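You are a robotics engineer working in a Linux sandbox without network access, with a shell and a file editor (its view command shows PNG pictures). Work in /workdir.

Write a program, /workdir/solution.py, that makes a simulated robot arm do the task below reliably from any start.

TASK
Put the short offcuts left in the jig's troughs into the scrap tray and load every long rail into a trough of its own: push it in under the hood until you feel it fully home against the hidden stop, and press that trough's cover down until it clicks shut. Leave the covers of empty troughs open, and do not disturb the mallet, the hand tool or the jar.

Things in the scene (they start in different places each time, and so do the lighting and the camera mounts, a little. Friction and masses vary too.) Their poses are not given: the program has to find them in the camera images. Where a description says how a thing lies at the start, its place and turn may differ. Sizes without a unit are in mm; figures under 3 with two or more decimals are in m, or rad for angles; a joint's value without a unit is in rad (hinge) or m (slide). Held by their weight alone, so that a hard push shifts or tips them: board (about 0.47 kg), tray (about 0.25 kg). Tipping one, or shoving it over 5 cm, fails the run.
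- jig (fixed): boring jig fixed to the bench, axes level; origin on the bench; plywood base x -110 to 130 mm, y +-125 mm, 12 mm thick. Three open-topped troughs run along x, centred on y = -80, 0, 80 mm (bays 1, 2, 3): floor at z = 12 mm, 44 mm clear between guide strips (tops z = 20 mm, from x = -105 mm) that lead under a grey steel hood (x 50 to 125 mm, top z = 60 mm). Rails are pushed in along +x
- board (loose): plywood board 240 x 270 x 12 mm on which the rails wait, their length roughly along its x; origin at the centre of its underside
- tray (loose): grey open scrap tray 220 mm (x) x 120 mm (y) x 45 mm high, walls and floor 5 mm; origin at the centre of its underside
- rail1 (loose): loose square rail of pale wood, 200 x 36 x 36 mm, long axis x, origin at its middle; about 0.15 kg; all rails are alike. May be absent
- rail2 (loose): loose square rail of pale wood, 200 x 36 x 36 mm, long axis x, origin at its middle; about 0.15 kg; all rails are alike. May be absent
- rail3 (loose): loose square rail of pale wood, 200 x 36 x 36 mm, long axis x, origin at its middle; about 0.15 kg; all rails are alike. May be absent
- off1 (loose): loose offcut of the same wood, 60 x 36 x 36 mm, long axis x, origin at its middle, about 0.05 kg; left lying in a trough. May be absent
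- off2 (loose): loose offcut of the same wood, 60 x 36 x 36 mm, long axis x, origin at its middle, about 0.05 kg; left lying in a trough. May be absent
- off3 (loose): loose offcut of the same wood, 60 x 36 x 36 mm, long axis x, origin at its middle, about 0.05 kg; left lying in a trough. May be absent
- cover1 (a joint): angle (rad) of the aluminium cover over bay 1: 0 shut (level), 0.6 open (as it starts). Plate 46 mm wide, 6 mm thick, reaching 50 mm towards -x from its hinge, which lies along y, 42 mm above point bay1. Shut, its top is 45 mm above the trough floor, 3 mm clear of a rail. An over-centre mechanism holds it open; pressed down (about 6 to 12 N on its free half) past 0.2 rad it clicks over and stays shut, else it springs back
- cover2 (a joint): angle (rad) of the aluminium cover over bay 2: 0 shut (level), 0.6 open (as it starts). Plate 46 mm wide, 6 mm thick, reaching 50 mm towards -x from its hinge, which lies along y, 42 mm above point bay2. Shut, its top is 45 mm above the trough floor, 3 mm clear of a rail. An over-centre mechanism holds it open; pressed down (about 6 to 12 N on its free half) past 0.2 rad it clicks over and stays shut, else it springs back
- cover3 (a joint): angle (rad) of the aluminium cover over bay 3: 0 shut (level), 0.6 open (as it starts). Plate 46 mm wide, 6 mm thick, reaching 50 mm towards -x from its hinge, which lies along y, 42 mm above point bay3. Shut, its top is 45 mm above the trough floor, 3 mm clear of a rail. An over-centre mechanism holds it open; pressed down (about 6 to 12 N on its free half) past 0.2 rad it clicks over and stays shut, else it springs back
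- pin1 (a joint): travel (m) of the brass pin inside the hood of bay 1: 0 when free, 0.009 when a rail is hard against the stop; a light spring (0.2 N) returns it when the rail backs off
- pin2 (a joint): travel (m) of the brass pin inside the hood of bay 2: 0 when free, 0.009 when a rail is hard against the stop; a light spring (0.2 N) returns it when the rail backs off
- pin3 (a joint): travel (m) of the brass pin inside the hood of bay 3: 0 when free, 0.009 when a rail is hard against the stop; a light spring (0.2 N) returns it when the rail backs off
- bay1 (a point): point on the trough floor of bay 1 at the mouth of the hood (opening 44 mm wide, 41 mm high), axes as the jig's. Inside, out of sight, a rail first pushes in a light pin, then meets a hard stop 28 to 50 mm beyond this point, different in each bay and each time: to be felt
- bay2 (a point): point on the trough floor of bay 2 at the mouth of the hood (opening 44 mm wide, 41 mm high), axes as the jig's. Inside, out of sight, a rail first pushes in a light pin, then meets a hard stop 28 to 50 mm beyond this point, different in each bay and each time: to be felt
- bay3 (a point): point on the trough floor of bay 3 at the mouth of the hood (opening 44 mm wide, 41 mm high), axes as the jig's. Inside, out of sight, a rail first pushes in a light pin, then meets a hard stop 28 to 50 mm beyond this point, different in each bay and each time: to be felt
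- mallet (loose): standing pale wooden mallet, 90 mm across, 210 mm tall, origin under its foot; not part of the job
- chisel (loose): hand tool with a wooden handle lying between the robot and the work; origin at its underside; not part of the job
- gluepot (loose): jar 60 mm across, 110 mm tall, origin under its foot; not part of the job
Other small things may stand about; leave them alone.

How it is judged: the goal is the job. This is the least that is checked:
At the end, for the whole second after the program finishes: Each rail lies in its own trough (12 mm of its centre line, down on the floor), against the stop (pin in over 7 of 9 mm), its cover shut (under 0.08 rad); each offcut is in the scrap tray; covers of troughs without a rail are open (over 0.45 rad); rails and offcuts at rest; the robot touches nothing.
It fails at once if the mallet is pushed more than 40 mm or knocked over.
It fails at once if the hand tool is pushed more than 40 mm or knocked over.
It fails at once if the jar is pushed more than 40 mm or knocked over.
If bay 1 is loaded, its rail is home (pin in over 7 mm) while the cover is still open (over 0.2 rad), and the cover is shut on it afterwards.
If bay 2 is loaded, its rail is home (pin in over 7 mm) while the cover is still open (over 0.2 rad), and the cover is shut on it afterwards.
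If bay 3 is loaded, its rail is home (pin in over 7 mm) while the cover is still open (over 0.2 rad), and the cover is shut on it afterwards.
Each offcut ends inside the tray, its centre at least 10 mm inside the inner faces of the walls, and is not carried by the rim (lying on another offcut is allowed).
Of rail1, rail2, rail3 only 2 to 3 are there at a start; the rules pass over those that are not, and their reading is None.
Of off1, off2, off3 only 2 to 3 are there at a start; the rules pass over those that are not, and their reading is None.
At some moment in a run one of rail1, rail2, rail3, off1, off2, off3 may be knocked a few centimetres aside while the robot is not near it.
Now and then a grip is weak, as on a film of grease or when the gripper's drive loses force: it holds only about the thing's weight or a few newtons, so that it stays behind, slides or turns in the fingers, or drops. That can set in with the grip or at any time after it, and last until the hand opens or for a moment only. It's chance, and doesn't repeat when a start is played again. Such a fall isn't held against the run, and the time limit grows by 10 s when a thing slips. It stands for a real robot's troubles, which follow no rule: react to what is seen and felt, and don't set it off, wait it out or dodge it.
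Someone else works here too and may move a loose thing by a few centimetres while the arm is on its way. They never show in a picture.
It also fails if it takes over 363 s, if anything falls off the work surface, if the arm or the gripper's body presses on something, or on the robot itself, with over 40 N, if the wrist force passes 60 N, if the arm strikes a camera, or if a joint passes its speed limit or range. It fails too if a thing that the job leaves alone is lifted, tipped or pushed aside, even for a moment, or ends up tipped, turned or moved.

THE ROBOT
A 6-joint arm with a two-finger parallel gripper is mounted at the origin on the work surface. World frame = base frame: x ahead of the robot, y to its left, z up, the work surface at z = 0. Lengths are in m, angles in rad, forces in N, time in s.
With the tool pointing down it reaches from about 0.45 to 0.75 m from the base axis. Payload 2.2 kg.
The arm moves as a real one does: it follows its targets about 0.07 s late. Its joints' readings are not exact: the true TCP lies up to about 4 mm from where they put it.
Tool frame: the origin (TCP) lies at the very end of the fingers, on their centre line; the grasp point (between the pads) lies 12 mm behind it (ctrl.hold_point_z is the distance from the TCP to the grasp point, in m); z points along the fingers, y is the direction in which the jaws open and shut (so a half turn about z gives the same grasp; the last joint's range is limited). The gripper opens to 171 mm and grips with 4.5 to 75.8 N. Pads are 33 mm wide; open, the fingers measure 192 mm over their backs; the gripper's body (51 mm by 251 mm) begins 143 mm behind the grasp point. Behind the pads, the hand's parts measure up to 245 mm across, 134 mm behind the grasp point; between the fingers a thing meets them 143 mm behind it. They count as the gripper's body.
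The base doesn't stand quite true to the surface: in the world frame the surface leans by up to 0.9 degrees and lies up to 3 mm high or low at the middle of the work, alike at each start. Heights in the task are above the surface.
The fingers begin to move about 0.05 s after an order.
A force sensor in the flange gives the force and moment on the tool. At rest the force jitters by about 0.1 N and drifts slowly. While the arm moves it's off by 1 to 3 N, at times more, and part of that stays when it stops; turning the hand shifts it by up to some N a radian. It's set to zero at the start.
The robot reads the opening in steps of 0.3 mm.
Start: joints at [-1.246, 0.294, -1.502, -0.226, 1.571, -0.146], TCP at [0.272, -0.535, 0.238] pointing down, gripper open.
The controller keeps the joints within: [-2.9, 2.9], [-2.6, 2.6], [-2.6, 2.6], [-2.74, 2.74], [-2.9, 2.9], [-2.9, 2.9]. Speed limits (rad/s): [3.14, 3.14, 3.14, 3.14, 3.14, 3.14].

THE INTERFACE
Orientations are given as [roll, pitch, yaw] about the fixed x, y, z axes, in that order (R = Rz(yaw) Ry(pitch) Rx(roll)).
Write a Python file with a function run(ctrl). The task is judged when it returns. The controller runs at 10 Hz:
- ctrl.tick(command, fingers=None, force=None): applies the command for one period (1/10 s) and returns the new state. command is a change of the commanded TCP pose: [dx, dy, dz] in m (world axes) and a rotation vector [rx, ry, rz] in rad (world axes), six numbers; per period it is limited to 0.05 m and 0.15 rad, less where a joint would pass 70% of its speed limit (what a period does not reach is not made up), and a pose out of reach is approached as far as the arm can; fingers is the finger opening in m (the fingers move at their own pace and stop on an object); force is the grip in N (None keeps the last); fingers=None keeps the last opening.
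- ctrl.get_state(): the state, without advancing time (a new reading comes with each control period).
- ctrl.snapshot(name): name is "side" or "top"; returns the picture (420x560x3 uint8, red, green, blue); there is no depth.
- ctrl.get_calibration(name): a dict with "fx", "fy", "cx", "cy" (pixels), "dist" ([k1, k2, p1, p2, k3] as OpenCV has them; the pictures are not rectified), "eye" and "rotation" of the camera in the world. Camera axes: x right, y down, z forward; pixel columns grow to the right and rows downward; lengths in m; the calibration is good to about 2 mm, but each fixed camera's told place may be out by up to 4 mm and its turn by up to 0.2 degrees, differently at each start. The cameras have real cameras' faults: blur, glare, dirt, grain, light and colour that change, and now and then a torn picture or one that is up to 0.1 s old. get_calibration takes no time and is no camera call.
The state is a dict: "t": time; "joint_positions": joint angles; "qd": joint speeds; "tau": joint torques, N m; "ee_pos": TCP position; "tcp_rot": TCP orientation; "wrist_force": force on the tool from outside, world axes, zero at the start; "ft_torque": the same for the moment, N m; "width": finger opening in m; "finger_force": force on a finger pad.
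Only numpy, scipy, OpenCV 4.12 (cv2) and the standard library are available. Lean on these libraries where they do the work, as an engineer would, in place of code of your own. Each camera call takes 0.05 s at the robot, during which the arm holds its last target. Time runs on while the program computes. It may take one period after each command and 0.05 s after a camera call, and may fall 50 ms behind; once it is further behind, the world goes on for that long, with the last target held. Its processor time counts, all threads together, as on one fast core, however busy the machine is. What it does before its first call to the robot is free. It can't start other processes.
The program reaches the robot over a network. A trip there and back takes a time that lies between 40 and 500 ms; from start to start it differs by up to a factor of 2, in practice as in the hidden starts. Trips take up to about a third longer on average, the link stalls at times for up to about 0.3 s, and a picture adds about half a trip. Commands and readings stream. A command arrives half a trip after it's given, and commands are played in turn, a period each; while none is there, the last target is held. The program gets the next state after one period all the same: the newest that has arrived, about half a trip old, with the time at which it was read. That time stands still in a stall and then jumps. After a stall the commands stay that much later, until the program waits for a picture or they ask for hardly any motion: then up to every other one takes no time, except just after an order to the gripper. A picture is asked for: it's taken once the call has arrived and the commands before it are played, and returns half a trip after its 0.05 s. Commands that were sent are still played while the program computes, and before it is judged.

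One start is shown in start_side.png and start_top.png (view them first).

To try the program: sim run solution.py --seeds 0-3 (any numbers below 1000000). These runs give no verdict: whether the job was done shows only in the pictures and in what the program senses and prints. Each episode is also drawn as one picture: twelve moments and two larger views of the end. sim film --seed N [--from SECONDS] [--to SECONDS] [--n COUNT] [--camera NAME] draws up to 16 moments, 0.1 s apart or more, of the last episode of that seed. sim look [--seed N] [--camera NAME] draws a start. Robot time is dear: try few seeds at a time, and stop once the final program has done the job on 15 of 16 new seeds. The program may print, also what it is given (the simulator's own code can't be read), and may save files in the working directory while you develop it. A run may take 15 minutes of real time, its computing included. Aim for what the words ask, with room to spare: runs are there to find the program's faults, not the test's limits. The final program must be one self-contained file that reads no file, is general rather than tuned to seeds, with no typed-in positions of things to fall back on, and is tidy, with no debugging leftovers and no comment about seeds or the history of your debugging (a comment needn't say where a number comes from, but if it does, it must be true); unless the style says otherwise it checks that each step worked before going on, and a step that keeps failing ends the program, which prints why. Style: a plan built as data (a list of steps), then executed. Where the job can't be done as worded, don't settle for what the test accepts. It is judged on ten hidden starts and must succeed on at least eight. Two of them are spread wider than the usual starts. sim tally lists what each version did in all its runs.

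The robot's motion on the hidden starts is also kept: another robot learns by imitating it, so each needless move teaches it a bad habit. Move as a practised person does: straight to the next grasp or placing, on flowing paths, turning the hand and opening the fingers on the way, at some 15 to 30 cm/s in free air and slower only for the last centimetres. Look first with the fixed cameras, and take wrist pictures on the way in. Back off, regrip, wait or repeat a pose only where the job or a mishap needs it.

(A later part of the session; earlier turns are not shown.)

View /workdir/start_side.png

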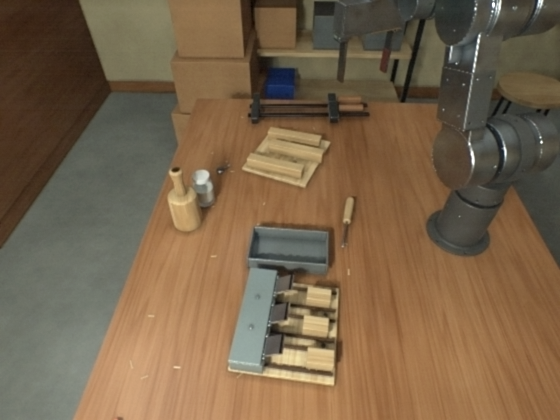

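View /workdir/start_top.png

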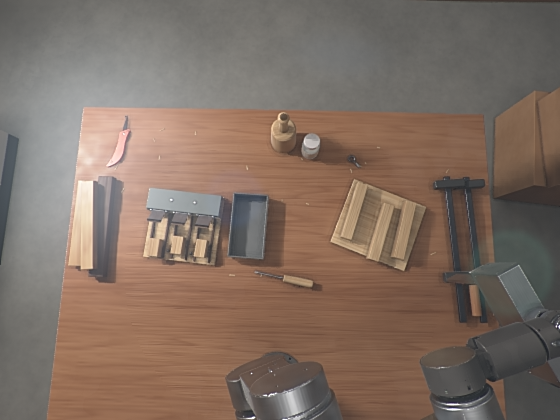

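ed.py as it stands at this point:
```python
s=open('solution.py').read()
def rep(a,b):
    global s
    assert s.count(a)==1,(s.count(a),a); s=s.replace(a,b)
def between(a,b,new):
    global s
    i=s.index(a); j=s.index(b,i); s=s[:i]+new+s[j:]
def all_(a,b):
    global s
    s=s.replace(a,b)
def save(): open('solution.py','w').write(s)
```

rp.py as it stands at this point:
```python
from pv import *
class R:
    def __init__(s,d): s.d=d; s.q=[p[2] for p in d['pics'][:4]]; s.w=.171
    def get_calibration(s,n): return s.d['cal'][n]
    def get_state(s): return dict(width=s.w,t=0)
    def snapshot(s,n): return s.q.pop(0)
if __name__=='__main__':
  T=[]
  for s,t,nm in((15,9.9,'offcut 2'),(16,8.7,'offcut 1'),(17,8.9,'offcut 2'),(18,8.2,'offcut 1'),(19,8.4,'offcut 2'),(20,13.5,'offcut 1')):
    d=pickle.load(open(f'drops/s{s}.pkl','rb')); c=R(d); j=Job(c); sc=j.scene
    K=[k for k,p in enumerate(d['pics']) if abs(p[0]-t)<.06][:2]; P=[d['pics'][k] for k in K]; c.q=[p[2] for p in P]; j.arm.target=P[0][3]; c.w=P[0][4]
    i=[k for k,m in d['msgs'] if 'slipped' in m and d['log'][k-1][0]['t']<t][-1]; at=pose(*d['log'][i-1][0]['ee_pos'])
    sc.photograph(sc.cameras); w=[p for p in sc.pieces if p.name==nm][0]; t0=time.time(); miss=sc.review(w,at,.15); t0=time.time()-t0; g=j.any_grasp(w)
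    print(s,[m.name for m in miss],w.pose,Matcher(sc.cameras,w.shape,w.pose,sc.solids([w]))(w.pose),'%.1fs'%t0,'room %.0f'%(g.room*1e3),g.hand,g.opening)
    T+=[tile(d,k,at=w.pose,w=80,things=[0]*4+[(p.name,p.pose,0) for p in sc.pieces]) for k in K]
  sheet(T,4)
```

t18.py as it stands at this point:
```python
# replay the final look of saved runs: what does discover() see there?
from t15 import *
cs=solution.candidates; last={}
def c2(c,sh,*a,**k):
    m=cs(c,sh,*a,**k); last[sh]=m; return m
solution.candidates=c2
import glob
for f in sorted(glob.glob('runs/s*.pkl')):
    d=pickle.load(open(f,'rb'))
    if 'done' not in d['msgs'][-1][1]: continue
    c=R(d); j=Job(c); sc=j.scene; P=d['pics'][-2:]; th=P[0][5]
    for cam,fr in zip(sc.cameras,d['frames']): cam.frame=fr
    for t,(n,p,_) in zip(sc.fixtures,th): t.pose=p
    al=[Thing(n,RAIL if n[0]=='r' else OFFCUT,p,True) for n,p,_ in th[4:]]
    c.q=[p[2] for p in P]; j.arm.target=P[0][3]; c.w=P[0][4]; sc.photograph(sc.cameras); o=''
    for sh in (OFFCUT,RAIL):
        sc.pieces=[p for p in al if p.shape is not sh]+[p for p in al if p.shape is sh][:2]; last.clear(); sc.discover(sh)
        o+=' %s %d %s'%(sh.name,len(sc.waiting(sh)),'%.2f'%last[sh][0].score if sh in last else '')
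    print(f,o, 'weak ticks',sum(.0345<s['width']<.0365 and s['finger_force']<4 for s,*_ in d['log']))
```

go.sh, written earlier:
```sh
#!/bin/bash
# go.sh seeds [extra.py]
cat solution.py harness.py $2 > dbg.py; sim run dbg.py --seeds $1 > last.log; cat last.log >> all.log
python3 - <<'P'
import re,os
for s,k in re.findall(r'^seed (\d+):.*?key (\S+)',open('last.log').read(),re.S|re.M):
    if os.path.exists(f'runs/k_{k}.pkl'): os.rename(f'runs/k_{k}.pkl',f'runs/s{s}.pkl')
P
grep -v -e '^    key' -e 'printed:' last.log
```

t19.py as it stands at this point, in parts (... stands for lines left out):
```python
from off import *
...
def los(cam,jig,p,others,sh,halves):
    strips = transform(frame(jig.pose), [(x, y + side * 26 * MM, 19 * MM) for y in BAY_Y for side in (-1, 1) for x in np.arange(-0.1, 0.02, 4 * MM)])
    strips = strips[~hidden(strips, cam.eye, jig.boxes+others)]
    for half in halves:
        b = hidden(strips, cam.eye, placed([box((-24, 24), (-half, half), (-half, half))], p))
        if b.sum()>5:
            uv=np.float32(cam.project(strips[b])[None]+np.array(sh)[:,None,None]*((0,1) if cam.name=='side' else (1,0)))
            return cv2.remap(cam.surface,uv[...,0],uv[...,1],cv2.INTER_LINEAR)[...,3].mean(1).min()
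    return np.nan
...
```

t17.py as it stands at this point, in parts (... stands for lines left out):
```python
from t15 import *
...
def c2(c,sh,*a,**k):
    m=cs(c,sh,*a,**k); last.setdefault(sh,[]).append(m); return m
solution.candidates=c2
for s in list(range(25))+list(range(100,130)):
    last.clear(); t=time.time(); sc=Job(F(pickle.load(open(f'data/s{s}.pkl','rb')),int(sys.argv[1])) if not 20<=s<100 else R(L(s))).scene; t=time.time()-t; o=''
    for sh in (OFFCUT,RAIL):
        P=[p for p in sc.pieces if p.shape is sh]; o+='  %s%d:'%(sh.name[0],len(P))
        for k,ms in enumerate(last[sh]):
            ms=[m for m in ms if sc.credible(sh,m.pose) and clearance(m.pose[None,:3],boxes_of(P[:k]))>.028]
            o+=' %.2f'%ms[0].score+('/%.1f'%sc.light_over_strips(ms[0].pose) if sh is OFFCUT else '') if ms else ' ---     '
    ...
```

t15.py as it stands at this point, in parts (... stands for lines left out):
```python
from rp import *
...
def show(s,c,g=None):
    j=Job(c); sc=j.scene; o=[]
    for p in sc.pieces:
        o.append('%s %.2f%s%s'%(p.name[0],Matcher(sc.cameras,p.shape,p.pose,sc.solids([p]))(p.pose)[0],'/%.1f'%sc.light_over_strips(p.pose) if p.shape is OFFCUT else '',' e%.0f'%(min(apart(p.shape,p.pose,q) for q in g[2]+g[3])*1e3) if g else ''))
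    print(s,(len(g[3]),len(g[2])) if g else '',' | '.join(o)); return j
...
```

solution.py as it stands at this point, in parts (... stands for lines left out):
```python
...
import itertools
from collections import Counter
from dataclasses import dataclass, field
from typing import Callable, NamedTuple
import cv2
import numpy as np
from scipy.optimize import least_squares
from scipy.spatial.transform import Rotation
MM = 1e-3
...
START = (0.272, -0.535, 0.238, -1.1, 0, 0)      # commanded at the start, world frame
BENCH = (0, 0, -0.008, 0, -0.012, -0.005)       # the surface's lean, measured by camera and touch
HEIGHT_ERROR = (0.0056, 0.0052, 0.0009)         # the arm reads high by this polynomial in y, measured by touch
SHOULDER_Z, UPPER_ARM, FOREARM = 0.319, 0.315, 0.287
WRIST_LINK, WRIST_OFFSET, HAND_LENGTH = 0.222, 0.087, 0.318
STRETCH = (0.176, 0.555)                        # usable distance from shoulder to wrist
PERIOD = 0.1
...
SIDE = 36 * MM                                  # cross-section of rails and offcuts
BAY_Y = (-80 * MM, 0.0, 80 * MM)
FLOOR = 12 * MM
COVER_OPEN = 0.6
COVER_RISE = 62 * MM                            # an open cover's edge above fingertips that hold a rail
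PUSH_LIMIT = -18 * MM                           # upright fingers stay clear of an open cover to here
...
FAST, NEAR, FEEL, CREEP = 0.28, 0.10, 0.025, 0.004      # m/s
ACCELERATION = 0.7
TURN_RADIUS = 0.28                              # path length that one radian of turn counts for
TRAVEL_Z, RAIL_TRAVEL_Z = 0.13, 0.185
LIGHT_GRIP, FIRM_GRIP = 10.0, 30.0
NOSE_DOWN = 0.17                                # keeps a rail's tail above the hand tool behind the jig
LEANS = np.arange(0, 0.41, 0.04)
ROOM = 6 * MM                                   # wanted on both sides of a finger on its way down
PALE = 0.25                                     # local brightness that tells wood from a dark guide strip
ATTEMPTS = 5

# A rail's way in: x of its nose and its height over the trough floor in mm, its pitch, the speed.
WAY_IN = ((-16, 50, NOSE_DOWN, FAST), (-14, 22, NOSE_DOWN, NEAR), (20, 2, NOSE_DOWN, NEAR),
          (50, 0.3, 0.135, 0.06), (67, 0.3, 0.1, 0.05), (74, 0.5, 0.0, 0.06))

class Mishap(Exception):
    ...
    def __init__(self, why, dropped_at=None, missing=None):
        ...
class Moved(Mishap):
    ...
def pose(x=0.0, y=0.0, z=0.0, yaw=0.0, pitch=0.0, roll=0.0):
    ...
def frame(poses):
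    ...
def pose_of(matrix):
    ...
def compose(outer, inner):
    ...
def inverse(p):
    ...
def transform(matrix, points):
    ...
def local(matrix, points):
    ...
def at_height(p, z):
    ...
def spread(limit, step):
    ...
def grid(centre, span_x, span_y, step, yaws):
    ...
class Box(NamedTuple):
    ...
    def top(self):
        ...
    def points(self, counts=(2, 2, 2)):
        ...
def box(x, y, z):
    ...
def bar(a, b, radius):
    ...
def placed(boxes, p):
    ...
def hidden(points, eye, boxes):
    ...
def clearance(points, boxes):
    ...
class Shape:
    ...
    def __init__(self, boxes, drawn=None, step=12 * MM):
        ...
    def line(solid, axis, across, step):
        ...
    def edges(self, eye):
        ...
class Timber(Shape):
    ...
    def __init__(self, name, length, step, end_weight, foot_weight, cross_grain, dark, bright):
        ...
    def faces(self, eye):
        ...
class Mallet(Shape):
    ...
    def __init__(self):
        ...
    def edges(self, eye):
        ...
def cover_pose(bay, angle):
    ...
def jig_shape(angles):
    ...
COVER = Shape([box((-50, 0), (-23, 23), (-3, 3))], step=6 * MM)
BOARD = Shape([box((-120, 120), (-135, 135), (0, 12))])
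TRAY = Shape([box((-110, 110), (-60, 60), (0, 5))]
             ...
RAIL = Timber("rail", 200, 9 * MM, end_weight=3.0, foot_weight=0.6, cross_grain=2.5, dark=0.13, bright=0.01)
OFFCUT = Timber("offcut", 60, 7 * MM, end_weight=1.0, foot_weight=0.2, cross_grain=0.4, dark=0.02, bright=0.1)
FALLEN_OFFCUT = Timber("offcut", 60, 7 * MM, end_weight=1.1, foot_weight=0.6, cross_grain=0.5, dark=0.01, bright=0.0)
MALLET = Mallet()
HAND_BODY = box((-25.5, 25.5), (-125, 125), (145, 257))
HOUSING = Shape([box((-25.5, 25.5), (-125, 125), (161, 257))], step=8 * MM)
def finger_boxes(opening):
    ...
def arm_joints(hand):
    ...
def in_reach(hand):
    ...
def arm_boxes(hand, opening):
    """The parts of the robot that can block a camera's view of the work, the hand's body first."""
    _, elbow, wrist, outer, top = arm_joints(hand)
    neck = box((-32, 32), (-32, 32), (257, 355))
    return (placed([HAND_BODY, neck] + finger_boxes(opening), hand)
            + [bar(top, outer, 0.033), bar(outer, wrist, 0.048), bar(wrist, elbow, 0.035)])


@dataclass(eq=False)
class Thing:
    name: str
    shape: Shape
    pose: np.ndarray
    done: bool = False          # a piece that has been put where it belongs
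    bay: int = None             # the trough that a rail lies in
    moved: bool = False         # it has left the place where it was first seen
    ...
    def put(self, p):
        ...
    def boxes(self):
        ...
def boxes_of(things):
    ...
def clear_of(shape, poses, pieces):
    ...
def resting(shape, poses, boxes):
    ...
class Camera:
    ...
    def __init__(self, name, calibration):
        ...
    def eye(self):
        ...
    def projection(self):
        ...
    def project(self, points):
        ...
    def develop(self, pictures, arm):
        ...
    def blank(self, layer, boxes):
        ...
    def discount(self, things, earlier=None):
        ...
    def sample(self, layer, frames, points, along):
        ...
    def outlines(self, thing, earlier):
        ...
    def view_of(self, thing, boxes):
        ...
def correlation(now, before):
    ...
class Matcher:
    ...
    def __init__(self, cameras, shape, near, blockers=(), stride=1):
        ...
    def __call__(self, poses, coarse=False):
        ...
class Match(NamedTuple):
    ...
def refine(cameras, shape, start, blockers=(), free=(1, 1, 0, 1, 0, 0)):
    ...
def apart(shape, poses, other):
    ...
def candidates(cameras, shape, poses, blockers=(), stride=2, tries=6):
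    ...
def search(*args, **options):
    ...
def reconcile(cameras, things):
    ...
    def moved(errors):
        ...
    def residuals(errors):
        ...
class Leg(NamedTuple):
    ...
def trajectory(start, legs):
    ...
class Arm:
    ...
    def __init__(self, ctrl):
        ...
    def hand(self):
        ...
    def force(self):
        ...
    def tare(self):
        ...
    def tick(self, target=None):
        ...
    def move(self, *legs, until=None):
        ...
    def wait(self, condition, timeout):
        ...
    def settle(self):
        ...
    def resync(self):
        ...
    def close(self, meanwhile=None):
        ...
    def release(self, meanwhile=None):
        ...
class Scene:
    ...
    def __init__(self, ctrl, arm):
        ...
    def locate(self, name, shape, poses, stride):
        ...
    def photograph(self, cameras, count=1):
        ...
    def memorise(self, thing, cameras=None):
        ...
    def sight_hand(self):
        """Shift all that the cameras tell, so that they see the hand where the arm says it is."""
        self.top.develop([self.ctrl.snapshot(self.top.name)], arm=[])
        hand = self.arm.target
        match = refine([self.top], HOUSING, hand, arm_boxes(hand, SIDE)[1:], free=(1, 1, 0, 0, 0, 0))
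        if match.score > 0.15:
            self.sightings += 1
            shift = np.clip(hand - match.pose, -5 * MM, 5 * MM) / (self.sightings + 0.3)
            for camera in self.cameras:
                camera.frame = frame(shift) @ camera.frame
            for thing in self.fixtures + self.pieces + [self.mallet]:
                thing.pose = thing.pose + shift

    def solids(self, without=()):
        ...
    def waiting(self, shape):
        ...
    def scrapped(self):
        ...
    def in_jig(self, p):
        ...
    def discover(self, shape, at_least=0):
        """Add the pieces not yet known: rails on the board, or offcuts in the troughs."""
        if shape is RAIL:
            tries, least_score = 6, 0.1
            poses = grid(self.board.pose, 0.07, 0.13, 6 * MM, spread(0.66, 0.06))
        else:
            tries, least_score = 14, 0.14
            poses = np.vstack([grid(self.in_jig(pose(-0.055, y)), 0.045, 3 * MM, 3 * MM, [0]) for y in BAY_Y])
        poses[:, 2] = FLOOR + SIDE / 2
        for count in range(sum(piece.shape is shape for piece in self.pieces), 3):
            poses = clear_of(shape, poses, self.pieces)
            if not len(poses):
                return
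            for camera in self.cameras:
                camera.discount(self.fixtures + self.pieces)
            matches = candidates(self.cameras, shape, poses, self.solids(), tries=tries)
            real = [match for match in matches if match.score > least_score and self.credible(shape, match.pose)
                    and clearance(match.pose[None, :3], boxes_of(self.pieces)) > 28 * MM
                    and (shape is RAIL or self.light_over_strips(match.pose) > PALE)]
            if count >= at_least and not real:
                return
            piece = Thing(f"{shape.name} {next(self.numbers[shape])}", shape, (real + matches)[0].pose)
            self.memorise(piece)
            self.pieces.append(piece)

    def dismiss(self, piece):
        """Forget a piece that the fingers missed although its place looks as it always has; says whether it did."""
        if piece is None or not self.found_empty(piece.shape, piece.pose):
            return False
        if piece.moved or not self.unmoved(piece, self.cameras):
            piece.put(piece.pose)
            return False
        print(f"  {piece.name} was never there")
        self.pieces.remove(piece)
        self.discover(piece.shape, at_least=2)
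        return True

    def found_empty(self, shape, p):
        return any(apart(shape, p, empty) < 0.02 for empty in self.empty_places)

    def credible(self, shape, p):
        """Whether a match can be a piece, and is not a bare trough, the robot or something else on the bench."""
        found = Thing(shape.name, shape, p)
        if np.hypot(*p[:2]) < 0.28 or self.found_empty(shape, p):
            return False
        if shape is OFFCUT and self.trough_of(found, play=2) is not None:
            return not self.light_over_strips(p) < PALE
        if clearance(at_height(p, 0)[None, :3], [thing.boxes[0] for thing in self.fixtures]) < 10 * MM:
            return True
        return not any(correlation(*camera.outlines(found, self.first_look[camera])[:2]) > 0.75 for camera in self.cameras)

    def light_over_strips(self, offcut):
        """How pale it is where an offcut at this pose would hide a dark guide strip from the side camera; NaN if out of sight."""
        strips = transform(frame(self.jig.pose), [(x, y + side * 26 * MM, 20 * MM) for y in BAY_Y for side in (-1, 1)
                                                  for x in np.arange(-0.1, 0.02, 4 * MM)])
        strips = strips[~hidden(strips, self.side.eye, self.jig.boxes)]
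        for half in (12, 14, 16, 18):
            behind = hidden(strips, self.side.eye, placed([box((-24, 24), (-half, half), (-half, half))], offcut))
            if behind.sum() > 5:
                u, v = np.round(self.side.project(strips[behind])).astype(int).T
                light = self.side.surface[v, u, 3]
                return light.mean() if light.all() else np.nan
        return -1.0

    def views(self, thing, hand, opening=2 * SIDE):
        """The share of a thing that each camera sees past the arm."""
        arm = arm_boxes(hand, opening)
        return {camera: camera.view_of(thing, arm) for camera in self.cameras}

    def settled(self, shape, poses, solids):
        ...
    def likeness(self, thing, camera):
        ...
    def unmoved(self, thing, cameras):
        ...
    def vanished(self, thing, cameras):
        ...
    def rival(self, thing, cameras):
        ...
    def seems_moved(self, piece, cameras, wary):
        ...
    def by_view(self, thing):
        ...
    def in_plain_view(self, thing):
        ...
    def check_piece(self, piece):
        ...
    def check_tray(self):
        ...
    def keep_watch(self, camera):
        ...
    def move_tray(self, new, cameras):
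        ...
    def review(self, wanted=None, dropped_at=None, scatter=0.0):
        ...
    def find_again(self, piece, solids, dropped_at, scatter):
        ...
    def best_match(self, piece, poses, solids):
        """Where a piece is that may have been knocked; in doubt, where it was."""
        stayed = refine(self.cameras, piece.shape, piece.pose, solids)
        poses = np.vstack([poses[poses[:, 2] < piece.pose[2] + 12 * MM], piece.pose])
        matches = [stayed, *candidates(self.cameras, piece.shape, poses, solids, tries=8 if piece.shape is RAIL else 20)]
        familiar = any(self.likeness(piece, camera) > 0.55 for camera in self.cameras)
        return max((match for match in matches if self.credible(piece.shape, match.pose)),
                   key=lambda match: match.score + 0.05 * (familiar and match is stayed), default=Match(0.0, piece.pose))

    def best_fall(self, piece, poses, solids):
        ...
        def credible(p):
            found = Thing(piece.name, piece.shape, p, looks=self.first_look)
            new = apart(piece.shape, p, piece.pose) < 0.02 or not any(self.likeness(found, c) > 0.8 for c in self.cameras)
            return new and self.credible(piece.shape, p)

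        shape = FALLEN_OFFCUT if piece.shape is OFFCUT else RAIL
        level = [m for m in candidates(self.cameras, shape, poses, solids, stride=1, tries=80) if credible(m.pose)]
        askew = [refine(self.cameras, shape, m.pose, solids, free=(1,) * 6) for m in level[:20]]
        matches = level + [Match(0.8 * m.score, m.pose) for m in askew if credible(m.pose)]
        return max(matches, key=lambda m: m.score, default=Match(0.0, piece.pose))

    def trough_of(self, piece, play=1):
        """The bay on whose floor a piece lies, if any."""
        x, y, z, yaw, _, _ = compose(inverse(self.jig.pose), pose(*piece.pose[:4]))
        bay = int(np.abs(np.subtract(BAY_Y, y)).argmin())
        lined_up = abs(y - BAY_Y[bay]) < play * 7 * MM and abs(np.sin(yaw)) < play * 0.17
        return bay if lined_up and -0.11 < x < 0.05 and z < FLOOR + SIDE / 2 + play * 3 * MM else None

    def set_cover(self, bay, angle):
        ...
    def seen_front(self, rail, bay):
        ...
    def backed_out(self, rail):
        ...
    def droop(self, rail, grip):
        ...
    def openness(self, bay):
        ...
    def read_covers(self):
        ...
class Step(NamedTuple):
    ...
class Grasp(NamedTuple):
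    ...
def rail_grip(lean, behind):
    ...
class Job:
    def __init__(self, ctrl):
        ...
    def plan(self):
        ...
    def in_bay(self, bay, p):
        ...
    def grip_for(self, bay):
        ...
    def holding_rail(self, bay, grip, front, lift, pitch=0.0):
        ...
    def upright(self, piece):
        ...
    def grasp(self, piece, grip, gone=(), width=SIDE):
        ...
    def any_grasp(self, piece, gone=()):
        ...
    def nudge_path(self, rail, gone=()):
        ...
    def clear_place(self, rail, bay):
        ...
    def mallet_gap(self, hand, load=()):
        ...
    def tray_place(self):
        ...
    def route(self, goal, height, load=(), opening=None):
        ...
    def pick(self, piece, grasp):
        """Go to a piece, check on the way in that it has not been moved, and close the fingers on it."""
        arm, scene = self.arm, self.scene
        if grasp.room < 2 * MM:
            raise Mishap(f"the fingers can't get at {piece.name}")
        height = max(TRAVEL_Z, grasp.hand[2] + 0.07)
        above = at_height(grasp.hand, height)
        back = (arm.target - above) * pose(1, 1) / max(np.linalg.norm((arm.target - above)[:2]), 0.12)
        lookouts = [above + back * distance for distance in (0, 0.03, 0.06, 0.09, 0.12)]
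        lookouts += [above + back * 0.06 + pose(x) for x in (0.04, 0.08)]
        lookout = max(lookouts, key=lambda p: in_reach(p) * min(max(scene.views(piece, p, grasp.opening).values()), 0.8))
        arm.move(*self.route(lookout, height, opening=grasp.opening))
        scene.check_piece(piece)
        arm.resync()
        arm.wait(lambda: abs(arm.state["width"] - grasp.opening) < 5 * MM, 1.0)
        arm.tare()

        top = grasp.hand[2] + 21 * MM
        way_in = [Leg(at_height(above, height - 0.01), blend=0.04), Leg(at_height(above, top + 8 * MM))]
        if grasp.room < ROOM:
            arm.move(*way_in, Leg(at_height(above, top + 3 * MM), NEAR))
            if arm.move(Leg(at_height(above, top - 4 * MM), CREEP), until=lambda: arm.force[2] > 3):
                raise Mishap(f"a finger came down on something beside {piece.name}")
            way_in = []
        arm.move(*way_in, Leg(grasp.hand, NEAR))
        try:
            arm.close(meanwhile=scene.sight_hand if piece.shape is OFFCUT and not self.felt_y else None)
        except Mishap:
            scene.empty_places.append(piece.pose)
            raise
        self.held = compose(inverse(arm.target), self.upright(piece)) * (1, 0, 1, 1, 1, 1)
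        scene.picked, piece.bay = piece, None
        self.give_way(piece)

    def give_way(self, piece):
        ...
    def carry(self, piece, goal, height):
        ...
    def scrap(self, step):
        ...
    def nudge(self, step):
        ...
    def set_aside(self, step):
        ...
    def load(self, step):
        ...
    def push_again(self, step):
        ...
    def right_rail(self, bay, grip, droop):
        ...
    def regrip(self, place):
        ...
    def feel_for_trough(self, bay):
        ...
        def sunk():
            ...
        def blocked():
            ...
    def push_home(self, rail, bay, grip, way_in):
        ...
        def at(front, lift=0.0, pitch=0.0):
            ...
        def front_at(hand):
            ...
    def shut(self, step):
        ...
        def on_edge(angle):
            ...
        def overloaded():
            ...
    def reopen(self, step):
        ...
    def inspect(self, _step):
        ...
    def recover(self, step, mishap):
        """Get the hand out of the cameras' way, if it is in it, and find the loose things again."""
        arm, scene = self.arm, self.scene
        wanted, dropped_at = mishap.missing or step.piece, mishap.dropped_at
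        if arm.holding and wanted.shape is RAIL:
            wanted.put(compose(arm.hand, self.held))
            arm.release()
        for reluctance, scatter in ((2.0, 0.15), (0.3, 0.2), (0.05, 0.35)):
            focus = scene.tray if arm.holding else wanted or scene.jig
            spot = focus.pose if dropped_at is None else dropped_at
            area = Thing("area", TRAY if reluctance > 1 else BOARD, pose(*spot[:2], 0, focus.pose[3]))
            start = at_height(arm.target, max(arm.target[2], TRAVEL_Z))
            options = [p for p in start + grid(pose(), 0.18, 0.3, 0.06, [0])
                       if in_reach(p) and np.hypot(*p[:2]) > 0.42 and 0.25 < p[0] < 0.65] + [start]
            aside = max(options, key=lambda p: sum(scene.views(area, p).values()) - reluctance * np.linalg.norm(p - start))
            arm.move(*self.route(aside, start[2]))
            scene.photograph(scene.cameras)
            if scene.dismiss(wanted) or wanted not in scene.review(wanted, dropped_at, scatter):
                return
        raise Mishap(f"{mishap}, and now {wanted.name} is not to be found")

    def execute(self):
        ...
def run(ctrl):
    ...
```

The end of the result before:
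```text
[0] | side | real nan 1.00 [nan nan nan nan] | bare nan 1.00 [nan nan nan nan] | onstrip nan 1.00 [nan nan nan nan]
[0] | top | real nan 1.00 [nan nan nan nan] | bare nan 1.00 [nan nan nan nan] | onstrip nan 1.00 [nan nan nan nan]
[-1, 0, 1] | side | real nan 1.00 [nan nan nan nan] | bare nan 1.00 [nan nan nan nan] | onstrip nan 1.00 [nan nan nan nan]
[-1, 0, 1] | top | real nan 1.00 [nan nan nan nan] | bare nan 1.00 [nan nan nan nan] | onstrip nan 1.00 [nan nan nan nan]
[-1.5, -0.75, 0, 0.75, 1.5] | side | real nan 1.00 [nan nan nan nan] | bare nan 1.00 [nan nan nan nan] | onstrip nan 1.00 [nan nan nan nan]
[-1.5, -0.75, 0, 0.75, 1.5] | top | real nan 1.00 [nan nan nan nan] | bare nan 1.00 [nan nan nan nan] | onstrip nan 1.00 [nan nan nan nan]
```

```bash
cd /workdir && sed -i 's/19 \* MM/20 * MM/; s/cam.project(strips\[b\])/cam.project(strips[b]-(0,0,.002))/' t19.py && python3 t19.py 2>&1 | grep -v -i -e warn -e return
```

```text
[0] | side | real nan 0.00 [0.42 0.5  0.64 0.94] | bare nan 0.01 [-1.33 -0.71 -0.43 -0.29] | onstrip nan 0.00 [-1.42 -0.55  0.59  0.98]
[0] | top | real nan 1.00 [nan nan nan nan] | bare nan 1.00 [nan nan nan nan] | onstrip nan 0.22 [-1.45 -0.91 -0.29 -0.18]
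[-1, 0, 1] | side | real nan 0.00 [0.29 0.43 0.58 0.89] | bare nan 0.02 [-1.47 -1.06 -0.97 -0.74] | onstrip nan 0.00 [-1.57 -0.86 -0.11  0.48]
[-1, 0, 1] | top | real nan 1.00 [nan nan nan nan] | bare nan 1.00 [nan nan nan nan] | onstrip nan 0.28 [-1.45 -1.07 -0.53 -0.45]
[-1.5, -0.75, 0, 0.75, 1.5] | side | real nan 0.00 [0.22 0.36 0.54 0.83] | bare nan 0.01 [-1.59 -1.06 -0.87 -0.76] | onstrip nan 0.00 [-1.58 -0.97  0.    0.59]
[-1.5, -0.75, 0, 0.75, 1.5] | top | real nan 1.00 [nan nan nan nan] | bare nan 1.00 [nan nan nan nan] | onstrip nan 0.25 [-1.49 -1.09 -0.51 -0.46]
```

```bash
cd /workdir && python3 - <<'P'
from ed import *
between("    def light_over_strips","    def views(",'''    def light_over_strips(self, offcut, solids):
        """How pale it is where an offcut at this pose would hide dark guide strips; NaN if that is out of sight."""
        strips = transform(frame(self.jig.pose), [(x, y + side * 26 * MM, 20 * MM) for y in BAY_Y for side in (-1, 1)
                                                  for x in np.arange(-0.1, 0.02, 4 * MM)])
        darkest = np.nan
        for camera, across, cores in ((self.side, (0, 1), (10, 13, 16, 18)), (self.top, (1, 0), (10,))):
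            for half in cores:
                core = placed([box((-24, 24), (-half, half), (-half, half))], offcut)
                behind = strips[hidden(strips, camera.eye, core)]
                behind = behind[~hidden(behind, camera.eye, solids)] if len(behind) > 5 else behind
                if len(behind) > 5:
                    pixels = camera.project(behind - (0, 0, 2 * MM)) + np.multiply.outer([[-1], [0], [1]], across)
                    light = cv2.remap(camera.surface, np.float32(pixels), None, cv2.INTER_LINEAR)[..., 3]
                    darkest = np.fmin(darkest, light.mean(1).min() if light.all() else np.nan)
                    break
        return darkest

''')
rep("PALE = 0.25 ","PALE = -0.1 ")
rep("def credible(self, shape, p):","def credible(self, shape, p, solids):")
rep('''        if shape is OFFCUT and self.trough_of(found, play=2) is not None:
            return not self.light_over_strips(p) < PALE
''','''        if shape is OFFCUT and self.light_over_strips(p, solids) < PALE:
            return False
''')
rep("def trough_of(self, piece, play=1)","def trough_of(self, piece)"); all_("play * ","")
between("            matches = candidates(self.cameras, shape, poses, self.solids()","            if count >= at","""            solids = self.solids()
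            matches = candidates(self.cameras, shape, poses, solids, tries=tries)
            real = [match for match in matches if match.score > least_score and self.credible(shape, match.pose, solids)
                    and clearance(match.pose[None, :3], boxes_of(self.pieces)) > 28 * MM
                    and (shape is RAIL or self.light_over_strips(match.pose, solids) > PALE)]
""")
rep("self.credible(piece.shape, match.pose))","self.credible(piece.shape, match.pose, solids))")
rep("self.credible(piece.shape, p)","self.credible(piece.shape, p, solids)")
rep('''        if piece.moved or not self.unmoved(piece, self.cameras):''','''        if piece.moved or self.vanished(piece, self.cameras):''')
rep('''        stayed = refine(self.cameras, piece''','''        neighbours = [other for other in self.waiting(OFFCUT) if other is not piece]
        for camera in self.cameras:
            camera.discount(self.fixtures + neighbours)
        stayed = refine(self.cameras, piece''')
save()
P
sed -i 's/sc.credible(sh,m.pose)/sc.credible(sh,m.pose,boxes_of(sc.fixtures+P[:k]))/; s/light_over_strips(ms\[0\].pose)/light_over_strips(ms[0].pose,boxes_of(sc.fixtures+P[:k]))/' t17.py; sed -i 's/light_over_strips(p.pose)/light_over_strips(p.pose,sc.solids([p]))/' t15.py
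python3 t17.py 0 | cut -c1-60; python3 rp.py; python3 t18.py | grep -v "offcut 0.*rail 0"
```

```text
0   o3: 0.34/0.8 0.28/0.6 0.26/0.8  r3: 0.29 0.25 0.21 1.5s
1   o2: 0.36/1.0 0.26/0.9 ---       r2: 0.23 0.23 0.01 1.5s
2   o2: 0.34/0.7 0.21/0.9 -0.05/nan  r2: 0.34 0.18 0.05 1.5s
3   o2: 0.35/1.0 0.33/1.0 ---       r3: 0.30 0.28 0.27 1.5s
4   o2: 0.27/0.7 0.23/0.5 ---       r3: 0.30 0.25 0.18 1.6s
5   o2: 0.40/0.9 0.30/0.9 ---       r2: 0.32 0.20 0.04 1.4s
6   o3: 0.34/0.9 0.33/0.9 0.31/0.8  r3: 0.34 0.31 0.25 1.5s
7   o3: 0.34/1.0 0.30/0.9 0.27/0.7  r3: 0.46 0.33 0.29 1.5s
8   o2: 0.38/1.0 0.34/0.9 ---       r3: 0.30 0.29 0.25 1.5s
9   o2: 0.35/1.0 0.24/0.9 ---       r3: 0.27 0.22 0.21 1.5s
10   o3: 0.33/1.0 0.27/0.8 0.27/0.7  r3: 0.23 0.20 0.15 1.5s
11   o2: 0.31/1.0 0.29/1.0 ---       r3: 0.38 0.29 0.23 1.5s
12   o3: 0.33/0.9 0.30/0.9 0.25/0.9  r3: 0.35 0.28 0.26 1.5s
13   o2: 0.33/1.0 0.26/1.0 ---       r2: 0.28 0.26 -0.03 1.5
14   o3: 0.40/1.0 0.28/0.8 0.26/1.0  r3: 0.34 0.28 0.19 1.6s
15   o2: 0.34/0.8 0.34/0.7 ---       r3: 0.29 0.27 0.18 1.5s
16   o3: 0.31/0.6 0.31/0.9 0.27/1.0  r2: 0.29 0.27 -0.01 1.4
17   o3: 0.29/0.9 0.27/1.0 0.27/0.7  r3: 0.28 0.20 0.16 1.5s
18   o3: 0.30/1.0 0.28/0.7 0.25/0.8  r3: 0.25 0.25 0.25 1.5s
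19   o2: 0.26/1.0 0.22/0.7 ---       r3: 0.33 0.30 0.22 1.5s
20   o3: 0.24/1.0 0.22/1.0 0.16/0.6  r3: 0.34 0.33 0.31 1.5s
21   o3: 0.26/0.5 0.26/0.7 0.22/0.7  r3: 0.23 0.18 0.15 1.5s
22   o2: 0.29/1.0 0.28/0.9 ---       r2: 0.35 0.31 -0.04 1.6
23   o3: 0.33/1.0 0.33/0.5 0.28/0.5  r3: 0.29 0.23 0.19 1.6s
24   o2: 0.23/1.0 0.19/0.9 ---       r3: 0.36 0.31 0.17 1.6s
100   o2: 0.28/0.7 0.27/0.6 ---       r3: 0.36 0.19 0.17 1.5
101   o2: 0.31/0.7 0.25/0.7 ---       r2: 0.32 0.26 ---     
102   o2: 0.29/0.3 0.27/0.5 ---       r2: 0.27 0.17 -0.01 1.
103   o2: 0.28/0.9 0.26/1.0 ---       r3: 0.37 0.27 0.25 1.5
104   o3: 0.29/0.6 0.28/0.8 0.27/0.6  r2: 0.35 0.26 -0.01 1.
105   o3: 0.24/0.6 0.24/0.8 0.23/0.6  r2: 0.27 0.16 -0.03 1.
106   o3: 0.32/0.9 0.32/0.9 0.31/1.0  r2: 0.26 0.25 -0.01 1.
107   o3: 0.34/0.9 0.33/0.9 0.29/0.7  r2: 0.20 0.19 -0.02 1.
108   o2: 0.34/1.0 0.26/0.7 ---       r3: 0.26 0.19 0.15 1.4
109   o2: 0.36/1.0 0.32/1.0 -0.02/nan  r3: 0.32 0.22 0.16 1.
110   o2: 0.34/1.0 0.18/0.9 ---       r3: 0.27 0.27 0.18 1.4
111   o3: 0.33/0.7 0.31/0.8 0.28/1.0  r2: 0.34 0.22 -0.03 1.
112   o2: 0.32/0.9 0.29/0.8 ---       r3: 0.29 0.23 0.22 1.4
113   o3: 0.31/1.0 0.28/0.6 0.28/0.9  r3: 0.40 0.33 0.24 1.5
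114   o2: 0.34/1.0 0.31/1.0 ---       r2: 0.49 0.31 0.02 1.4
115   o2: 0.25/1.0 0.24/1.0 ---       r3: 0.26 0.23 0.14 1.4
116   o3: 0.40/1.0 0.39/1.0 0.33/0.7  r3: 0.37 0.31 0.31 1.4
117   o3: 0.31/0.9 0.28/0.7 0.23/0.6  r2: 0.23 0.09 -0.01 1.
118   o3: 0.26/0.4 0.24/0.6 0.21/0.4  r2: 0.35 0.29 0.01 1.5
119   o3: 0.37/0.8 0.34/1.0 0.30/0.7  r2: 0.26 0.22 0.08 1.3
120   o2: 0.37/1.0 0.31/1.0 ---       r3: 0.24 0.20 0.18 1.2
121   o3: 0.33/0.8 0.32/0.8 0.29/0.8  r3: 0.23 0.22 0.25 1.3
122   o3: 0.41/1.0 0.39/0.9 0.30/0.8  r3: 0.37 0.29 0.27 1.3
123   o2: 0.26/1.0 0.26/0.9 ---       r3: 0.28 0.27 0.17 1.3
124   o2: 0.38/1.0 0.27/1.0 ---       r2: 0.31 0.21 0.02 1.5
125   o3: 0.32/0.9 0.28/0.6 0.24/0.4  r2: 0.31 0.26 -0.02 1.
126   o2: 0.28/1.0 0.25/0.7 ---       r2: 0.24 0.22 0.05 1.4
127   o3: 0.42/0.9 0.41/0.8 0.40/0.9  r2: 0.38 0.27 -0.15 1.
128   o3: 0.24/0.8 0.23/0.8 0.22/0.5  r3: 0.36 0.28 0.17 1.4
129   o3: 0.30/1.0 0.26/0.8 0.22/0.7  r2: 0.29 0.19 0.04 1.4
15 ['offcut 2'] [ 0.46  0.22  0.03 -0.15  0.    0.  ] [0.03] 1.4s room 18 [ 0.46  0.22  0.03 -0.14  0.    0.  ] 0.07200000000000001
16 ['offcut 1'] [ 0.4  -0.47  0.03 -0.01  0.    0.  ] [0.03] 1.7s room 18 [ 0.4  -0.46  0.03 -0.04  0.    0.  ] 0.07200000000000001
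17 [] [ 0.48  0.14  0.04 -0.28  0.    0.  ] [0.26] 2.0s room 14 [ 0.48  0.14  0.03 -0.28  0.    0.  ] 0.066
18 [] [ 0.44 -0.28  0.05  0.4   1.57  0.  ] [0.12] 2.1s room 9 [ 0.44 -0.29  0.06  0.4   0.    0.  ] 0.054000000000000006
19 [] [ 0.52 -0.23  0.03  0.58 -0.14  0.05] [0.22] 1.3s room 8 [ 0.5  -0.24  0.03  0.58 -0.16  0.  ] 0.063
20 [] [ 0.23 -0.21  0.02  1.27  0.    0.  ] [0.48] 2.0s room 18 [ 0.23 -0.21  0.02 -0.3   0.32  0.  ] 0.096
```

```bash
cd /workdir && cat > t20.py <<'P'
from t15 import *
import glob
E=[]
for f in sorted(glob.glob('runs/s*.pkl')):
    d=pickle.load(open(f,'rb'))
    if 'done' not in d['msgs'][-1][1]: continue
    c=R(d); j=Job(c); sc=j.scene; P=d['pics'][-2:]; th=P[0][5]
    for cam,fr in zip(sc.cameras,d['frames']): cam.frame=fr
    for t,(n,p,_) in zip(sc.fixtures,th): t.pose=p
    sc.pieces=[Thing(n,RAIL if n[0]=='r' else OFFCUT,p,True) for n,p,_ in th[4:]]
    c.q=[p[2] for p in P]; j.arm.target=P[0][3]; c.w=P[0][4]; sc.photograph(sc.cameras); sc.side.discount([sc.jig]); o=''
    for r in sc.pieces:
        if r.shape is RAIL: a,b=local(frame(sc.jig.pose),r.pose[:3])[0]*1e3+100,sc.seen_front(r,sc.trough_of(r))*1e3; o+=' felt %.0f seen %.0f |'%(a,b); E.append((a,b))
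    print(f,sc.jig.pose[:2],o)
P
python3 t20.py; python3 - <<'P'
import os; os.chdir('/workdir')
from rp import *
s,t,nm=15,9.9,'offcut 2'
d=pickle.load(open(f'drops/s{s}.pkl','rb')); c=R(d); j=Job(c); sc=j.scene
K=[k for k,p in enumerate(d['pics']) if abs(p[0]-t)<.06][:2]; P=[d['pics'][k] for k in K]; c.q=[p[2] for p in P]; j.arm.target=P[0][3]; c.w=P[0][4]
sc.photograph(sc.cameras); w=[p for p in sc.pieces if p.name==nm][0]
p=search(sc.cameras,FALLEN_OFFCUT,grid(pose(.46,.17,.038,.52),.01,.01,.002,[0])).pose; print(p,sc.light_over_strips(p,sc.solids([w])),sc.credible(OFFCUT,p,sc.solids([w])))
sheet([tile(d,k,at=p,w=70,things=[0]*4+[('o',p,0)]) for k in K],2)
P
```

View /workdir/z.png

```text
runs/s0.pkl [0.57 0.27]  felt 87 seen 84 | felt 81 seen 78 | felt 99 seen 87 |
runs/s1.pkl [ 0.51 -0.23]  felt 80 seen 86 | felt 99 seen 94 |
runs/s10.pkl [0.5  0.29]  felt 96 seen 90 | felt 99 seen 92 | felt 91 seen 96 |
runs/s11.pkl [0.48 0.35]  felt 84 seen 87 | felt 86 seen 84 | felt 103 seen 97 |
runs/s12.pkl [ 0.43 -0.33]  felt 79 seen 82 | felt 95 seen 93 | felt 84 seen 83 |
runs/s13.pkl [ 0.43 -0.28]  felt 86 seen 88 | felt 89 seen 94 |
runs/s14.pkl [ 0.45 -0.35]  felt 93 seen 97 | felt 89 seen 89 | felt 84 seen 82 |
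runs/s17.pkl [0.58 0.21]  felt 101 seen 91 | felt 89 seen 90 | felt 80 seen 82 |
runs/s2.pkl [0.5  0.29]  felt 93 seen 93 | felt 99 seen 87 |
runs/s21.pkl [0.57 0.19]  felt 90 seen 94 | felt 84 seen 83 | felt 76 seen 83 |
runs/s23.pkl [0.49 0.32]  felt 86 seen 87 | felt 83 seen 85 | felt 82 seen 81 |
runs/s24.pkl [ 0.48 -0.34]  felt 82 seen 84 | felt 74 seen 79 | felt 71 seen 78 |
runs/s3.pkl [ 0.53 -0.15]  felt 90 seen 91 | felt 95 seen 97 | felt 96 seen 94 |
runs/s4.pkl [0.49 0.27]  felt 92 seen 95 | felt 99 seen 92 | felt 97 seen 95 |
runs/s5.pkl [ 0.46 -0.29]  felt 97 seen 98 | felt 99 seen 96 |
runs/s6.pkl [0.55 0.24]  felt 95 seen 94 | felt 99 seen 91 | felt 97 seen 91 |
runs/s7.pkl [ 0.54 -0.27]  felt 94 seen 89 | felt 97 seen 99 | felt 84 seen 86 |
runs/s8.pkl [0.5  0.37]  felt 95 seen 93 | felt 87 seen 86 | felt 83 seen 83 |
runs/s9.pkl [ 0.51 -0.25]  felt 93 seen 97 | felt 89 seen 90 | felt 94 seen 91 |
[0.46 0.17 0.04 0.52 0.   0.  ] -0.36100057 False
```

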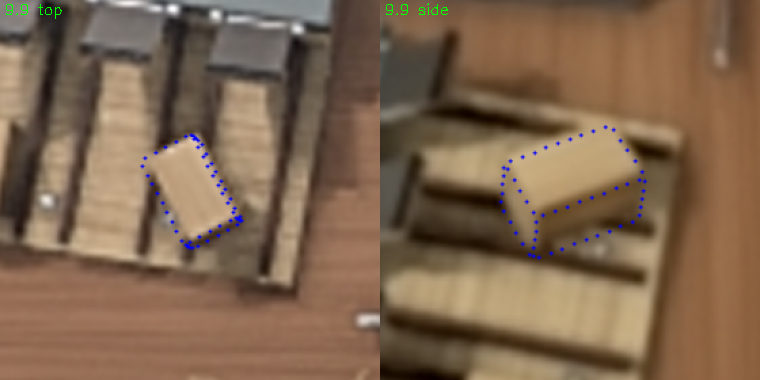

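```bash
cd /workdir && python3 - <<'P'
from ed import *
between("PALE = ","ATTEMPTS","")
rep("solids) < PALE","solids) < -0.55"); rep("solids) > PALE","solids) > 0")
rep("            tries, least_score = 6, 0.1\n",""); rep("            tries, least_score = 14, 0.14\n","")
rep("tries=tries)","tries=6 if shape is RAIL else 14)"); rep("match.score > least_score","match.score > 0.1")
rep('''        print(f"  {piece.name} was never there")
        self.pieces.remove(piece)
        self.discover(piece.shape, at_least=2)
        return True
''','''        self.forget(piece)
        return True

    def forget(self, piece):
        print(f"  {piece.name} seems to have been a false sighting")
        self.pieces.remove(piece)
        self.discover(piece.shape, at_least=2)
''')
rep('''        raise Mishap(f"{mishap}, and now {wanted.name} is not to be found")
''','''        if wanted.moved or sum(piece.shape is wanted.shape for piece in scene.pieces) < 3:
            raise Mishap(f"{mishap}, and now {wanted.name} is not to be found")
        scene.forget(wanted)
''')
rep("scene.picked, piece.bay = piece, None","scene.picked, piece.bay, piece.moved = piece, None, True")
rep("# it has left the place where it was first seen","# it has been gripped or has changed place, so it is real")
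save()
P
./go.sh 25-28 drop.py
```

```text
seed 25: ran (109.95 s, 9.91 s cpu)
  peaks : {'wrist_N': 22.64, 'joint_speed': 0.48}
    /workdir/dbg.py:276: RuntimeWarning: invalid value encountered in arcsin
      swing = np.arctan2(top[1], top[0]) - np.arcsin(WRIST_OFFSET / np.hypot(top[0], top[1]))
    
    0.0 jig [ 0.48  0.34 -0.04] | tray [ 0.44  0.11 -0.02] | board [ 0.55 -0.16  0.29] | mallet [ 0.78  0.   -0.04]
    0.0 put offcut 2 in the tray  ~ hand [ 2.1 -1.9]
    8.6   !!drop [0.4  0.22 0.13]  ~ tys 0.75 ADV ty[s] 0.01
    9.7   it slipped out of the fingers: planning anew  ~ tyt 0.66 tys 0.74 c0.34 c0.34 c0.42 o2t -0.64 o2s -0.59 o2t -0.61 o2s -0.60 o2t -0.58 o2s -0.60 o2t -0.51 o2s -0.58 o2t -0.75 o2s -0.58 o2t -0.05 o2s 0.08 o2t 0.05 o2s -0.02 o2t 0.65 o2s -0.09 o2t -0.04 o2s 0.06 o2t -0.27 o2s 0.09
    11.0     #moved offcut 2 [ 0.377  0.114  0.137 -0.023  0.05  -0.   ] [ 0.374  0.184  0.018 -0.014  0.     0.   ] ['0.34', '0.39']
    11.0 put offcut 2 in the tray  ~ hand [-0.3 -0.8]
    21.6 put offcut 3 in the tray  ~ hand [0.5 0.1] tys 0.77
    28.4 put offcut 1 in the tray  ~ hand [0.4 0.1] tys 0.75
    35.7 load rail 1 into bay 1
    39.9   it slipped out of the fingers: planning anew  ~ c0.33 c0.35 c0.44 r1t 0.50 r1s 0.71 r1t 0.66 r1t 0.69 r1t 0.71 r1s 0.72 r1s 0.75 r1s 0.72 r1s 0.69
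    41.0     #moved offcut 1 [0.51  0.107 0.023 0.019 0.    0.   ] [0.441 0.108 0.023 0.044 0.    0.   ] ['0.24', '0.13']
    41.0     #moved offcut 2 [0.376 0.105 0.025 1.59  0.    0.1  ] [0.51  0.109 0.023 0.036 0.    0.   ] ['0.23', '0.14']
    41.0 load rail 1 into bay 1
    49.7   !!drop [0.36 0.22 0.18]
    50.0   the rail hangs 69 degrees down: righting it on the trough floor
    50.7   it slipped out of the fingers: planning anew  ~ tys 0.67 c0.32 c0.36 c0.42 r1s -0.35 r1s -0.34 r1s -0.36 r1s -0.35 r1s -0.36 r1s -0.35 r1s -0.36 r1s -0.35 r1s -0.31 r1s -0.15 r1s -0.06 r1s -0.05 r1s -0.04 r1s -0.10 r1s -0.38 r1s -0.00 r1t 0.49 r1s 0.32 r1t 0.34 r1s 0.48 r1t 0.3
    50.7     #moved rail 1 [ 0.363  0.264  0.182 -0.042  0.17  -0.   ] [0.256 0.334 0.018 0.272 0.    0.   ] ['0.05', '0.50']
    50.7 lay rail 1 in the clear
    57.9   it slipped out of the fingers: planning anew  ~ c0.33 c0.36 c0.45
    58.4 lay rail 1 in the clear
    65.9 load rail 1 into bay 1  ~ r3s 0.56 ADV r3[s] 0.07 r3s 0.56
    76.1     #home 100 felt_y 0.0 lean 0.00
    78.3 load rail 2 into bay 2
    89.4     #home 84 felt_y 0.0 lean 0.00
    91.7 load rail 3 into bay 3
    104.4     #home 97 felt_y 0.0 lean 0.00
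    106.7 look the work over  ~ c-0.18 c-0.21 c-0.03 back 0 back 0 back 0
    107.4 done
seed 26: ran (80.08 s, 7.38 s cpu)
  peaks : {'wrist_N': 22.81, 'joint_speed': 0.49}; upsets: ['rail1 knocked at 58.1 s']
    
    0.0 jig [0.46 0.28 0.06] | tray [ 0.46 -0.    0.09] | board [ 0.61 -0.32 -0.57] | mallet [ 0.79  0.04 -0.08]
    0.0 put offcut 1 in the tray  ~ hand [1.2 0.6]
    8.1   !!drop [0.4  0.17 0.12]
    8.7   it slipped out of the fingers: planning anew  ~ tyt 0.68 c0.29 c0.35 c0.40 o1t -0.34 o1s 0.01 o1t 0.33 o1s -0.58 o1t 0.35 o1s -0.58 o1t 0.40 o1s -0.59 o1t 0.31 o1s -0.24 o1t 0.31 o1s -0.32 o1t 0.24 o1s 0.07 o1t 0.38 o1s -0.42 o1t 0.28 o1s -0.63 o1t 0.34 o1s 0.07 o1t 0.26 o1s -0
    9.8     #moved offcut 1 [0.401 0.195 0.03  0.071 0.    0.   ] [ 0.394  0.076  0.018 -0.309  0.     0.   ] ['0.55', '0.43']
    9.8 put offcut 1 in the tray  ~ hand [ 2.2 -2. ]
    19.4 put offcut 3 in the tray  ~ hand [-0.8  0.5]
    26.4 put offcut 2 in the tray  ~ hand [-0.3  0.1] r1s 0.59
    34.0 load rail 2 into bay 1  ~ r1s 0.72 r1s 0.72
    38.3   !!drop [ 0.6  -0.3   0.14]
    38.9   it slipped out of the fingers: planning anew  ~ tyt 0.69 c0.30 c0.35 c0.40 r2t -0.35 r2s -0.22 r2t 0.18 r2t 0.18 r2t 0.18 r2t 0.19 r2t 0.18 r2t 0.19 r2t 0.19 r2t -0.13 r2s 0.45 r2t 0.31 r2s 0.44 r2t 0.64 r2s 0.56 r2t 0.42 r2s 0.27 r2t 0.13 r2s 0.10 r2t 0.19 r2s 0.27 r2t 0.18 r2
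    40.0     #moved rail 2 [ 0.633 -0.304  0.03  -0.063  0.     0.   ] [ 0.621 -0.277  0.03  -0.121  0.     0.   ] ['0.30', '0.05']
    40.0 load rail 2 into bay 1  ~ ADV r2[s] 0.04 ADV r2[st] 0.03
    44.5   rail 2 is not where it was: planning anew  ~ tyt 0.68 c0.30 c0.35 c0.40
    46.0 load rail 2 into bay 1  ~ ADV r2[s] 0.04 ADV r2[st] 0.02
    57.0     #home 92 felt_y 0.0 lean 0.00
    59.1 load rail 1 into bay 2  ~ r1s -0.20 ADV r1[s] 0.22 r1s -0.20 r1s -0.20 r1t 0.20 ADV r1[st] 0.15 r1s -0.20 r1t 0.20
    61.9   rail 1 is not where it was: planning anew  ~ tyt 0.70 c-0.19 c0.34 c0.41 r1t -0.20 r1s -0.20 r1t -0.20 r1s -0.20
    63.4     #moved rail 1 [ 0.571 -0.395  0.03  -0.51   0.     0.   ] [ 0.498 -0.467  0.018 -0.52   0.     0.   ] ['0.34', '0.41']
    63.4 load rail 1 into bay 2
    74.5     #home 83 felt_y 0.0 lean 0.00
    77.0 look the work over  ~ c-0.22 c-0.16 c0.28 back 0 back 0
    77.7 done
seed 27: ran (27.56 s, 4.72 s cpu)
  peaks : {'wrist_N': 5.91, 'joint_speed': 0.33}; upsets: ['tray was moved 32 mm at 7.6 s']
    
    0.0 jig [ 0.47 -0.36 -0.05] | tray [ 0.61 -0.11  0.07] | board [ 0.57  0.16 -0.17] | mallet [ 0.77  0.04 -0.11]
    0.0 put offcut 1 in the tray  ~ hand [-1.5 -0.6]
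    7.4   !!drop [ 0.47 -0.31  0.13]
    8.1   it slipped out of the fingers: planning anew  ~ tyt -0.30 tys -0.45 c0.27 c0.21 c0.28 o1s -0.29 o2t 0.67 o1t -0.31 o1s -0.30 o1t -0.17 o1s -0.16 o1t -0.31 o1s -0.17 o1t -0.30 o1s -0.13 o1t -0.05 o1s -0.18 o1t -0.12 o1s 0.51 o1t 0.10 o1s -0.19 o1s 0.36 o1t -0.09 o1s 0.07 o1t -0.
    9.3     #moved tray [ 0.607 -0.112  0.     0.072  0.     0.   ] [ 0.582 -0.094  0.     0.075  0.     0.   ] ['0.15', '0.11']
    9.3     #moved offcut 1 [ 0.413 -0.435  0.03  -0.056  0.     0.   ] [ 0.433 -0.279  0.078 -0.037  1.57   0.   ] ['0.19', '0.32']
    9.3 put offcut 2 in the tray  ~ hand [-0.1  0.9] o1s -0.62
    16.1   a waiting piece has been moved: finding it again  ~ c0.30 c0.31 c0.25 o1t -0.44 o1s -0.62 o1t -0.44 o1s -0.62
    18.6 put offcut 1 in the tray  ~ o1s -0.63 ADV o1[s] 0.26 o1s -0.63 o1s -0.63 o1t 0.09 ADV o1[st] 0.25 o1s -0.63 o1t 0.09
    20.2   offcut 1 is not where it was: planning anew  ~ c0.28 c0.23 c0.28 o1t -0.41 o1s -0.58 o1t -0.41 o1s -0.58 c0.27 c0.24 c0.27 o1t -0.43 o1s -0.57 o1t -0.43 o1s -0.57 c0.27 c0.24 c0.27 o1t -0.44 o1s -0.59 o1t -0.44 o1s -0.59
    23.6 stopped: offcut 1 is not where it was, and now offcut 1 is not to be found
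seed 28: ran (90.92 s, 6.58 s cpu)
  peaks : {'wrist_N': 22.3, 'joint_speed': 0.46}; upsets: ['off1 knocked at 32.0 s']
    
    0.0 jig [ 0.51  0.36 -0.14] | tray [0.67 0.03 0.07] | board [ 0.57 -0.29  0.54] | mallet [ 0.88  0.22 -0.2 ]
    0.0 put offcut 1 in the tray  ~ hand [ 1.  -3.8]
    8.7   !!drop [0.47 0.23 0.13]
    9.3   it slipped out of the fingers: planning anew  ~ c0.43 c0.46 c0.45 o1t -0.06 o1s -0.20 o1t -0.03 o1s -0.04 o1t -0.03 o1s -0.05 o1t -0.03 o1s -0.04 o1t 0.05 o1s 0.03 o1t 0.22 o1s 0.17 o1t 0.22 o1s 0.17 o1t 0.24 o1s 0.17 o1t 0.40 o1s 0.34 o1t 0.27 o1s 0.23 o1t 0.25 o1s 0.22 o1t -0
    10.4     #moved offcut 1 [ 0.425  0.288  0.03  -0.121  0.     0.   ] [ 0.448  0.171  0.018 -0.288  0.     0.   ] ['0.54', '0.43']
    10.4 put offcut 1 in the tray  ~ hand [0.8 2.2]
    19.4 put offcut 3 in the tray  ~ hand [ 0.1 -1.2]
    27.1 put offcut 2 in the tray  ~ hand [ 0.1 -0.6] ADV o1[s] 0.38
    35.8 load rail 2 into bay 1  ~ r3s 0.69 ADV r3[s] 0.01 r3s 0.69
    41.4   !!drop [0.43 0.02 0.18]
    42.0   it slipped out of the fingers: planning anew  ~ bds 0.68 c0.27 c0.35 c0.43 r2t -0.10 r2s 0.18 r3t 0.61 r3s -0.20 r3t 0.61 r2t -0.05 r2s -0.02 r2t -0.01 r2s -0.01 r2t -0.02 r2s -0.00 r2t -0.04 r2s -0.01 r2t 0.58 r2s 0.26 r2t 0.57 r2s 0.22 r2t 0.61 r2s 0.34 r2t 0.44 r2s 0.28 r2t 
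    42.0     #moved offcut 1 [ 0.599 -0.022  0.023  0.02   0.     0.   ] [0.598 0.013 0.023 0.07  0.    0.   ] ['0.21', '0.13']
    42.0     #moved rail 2 [ 0.513 -0.206  0.03   0.56   0.     0.   ] [ 0.434  0.118  0.018 -0.229  0.     0.   ] ['0.18', '0.44']
    42.0 load rail 2 into bay 1  ~ r1s 0.73 r1s 0.73
    54.1     #home 80 felt_y 0.0 lean 0.00
    56.4 load rail 3 into bay 2  ~ r3s 0.77 r3s 0.77
    68.9     #home 85 felt_y 0.0 lean 0.00
    71.2 load rail 1 into bay 3
    85.5     #home 102 felt_y 0.0 lean 0.00
    87.7 look the work over  ~ c-0.11 c-0.17 c0.00 back 0 back 0 back 0
    88.3 done
seed 25 drawn, picture: /workdir/pics/film_106_25.png
seed 26 drawn, picture: /workdir/pics/film_106_26.png
seed 27 drawn, picture: /workdir/pics/film_106_27.png
seed 28 drawn, picture: /workdir/pics/film_106_28.png
4 run
```

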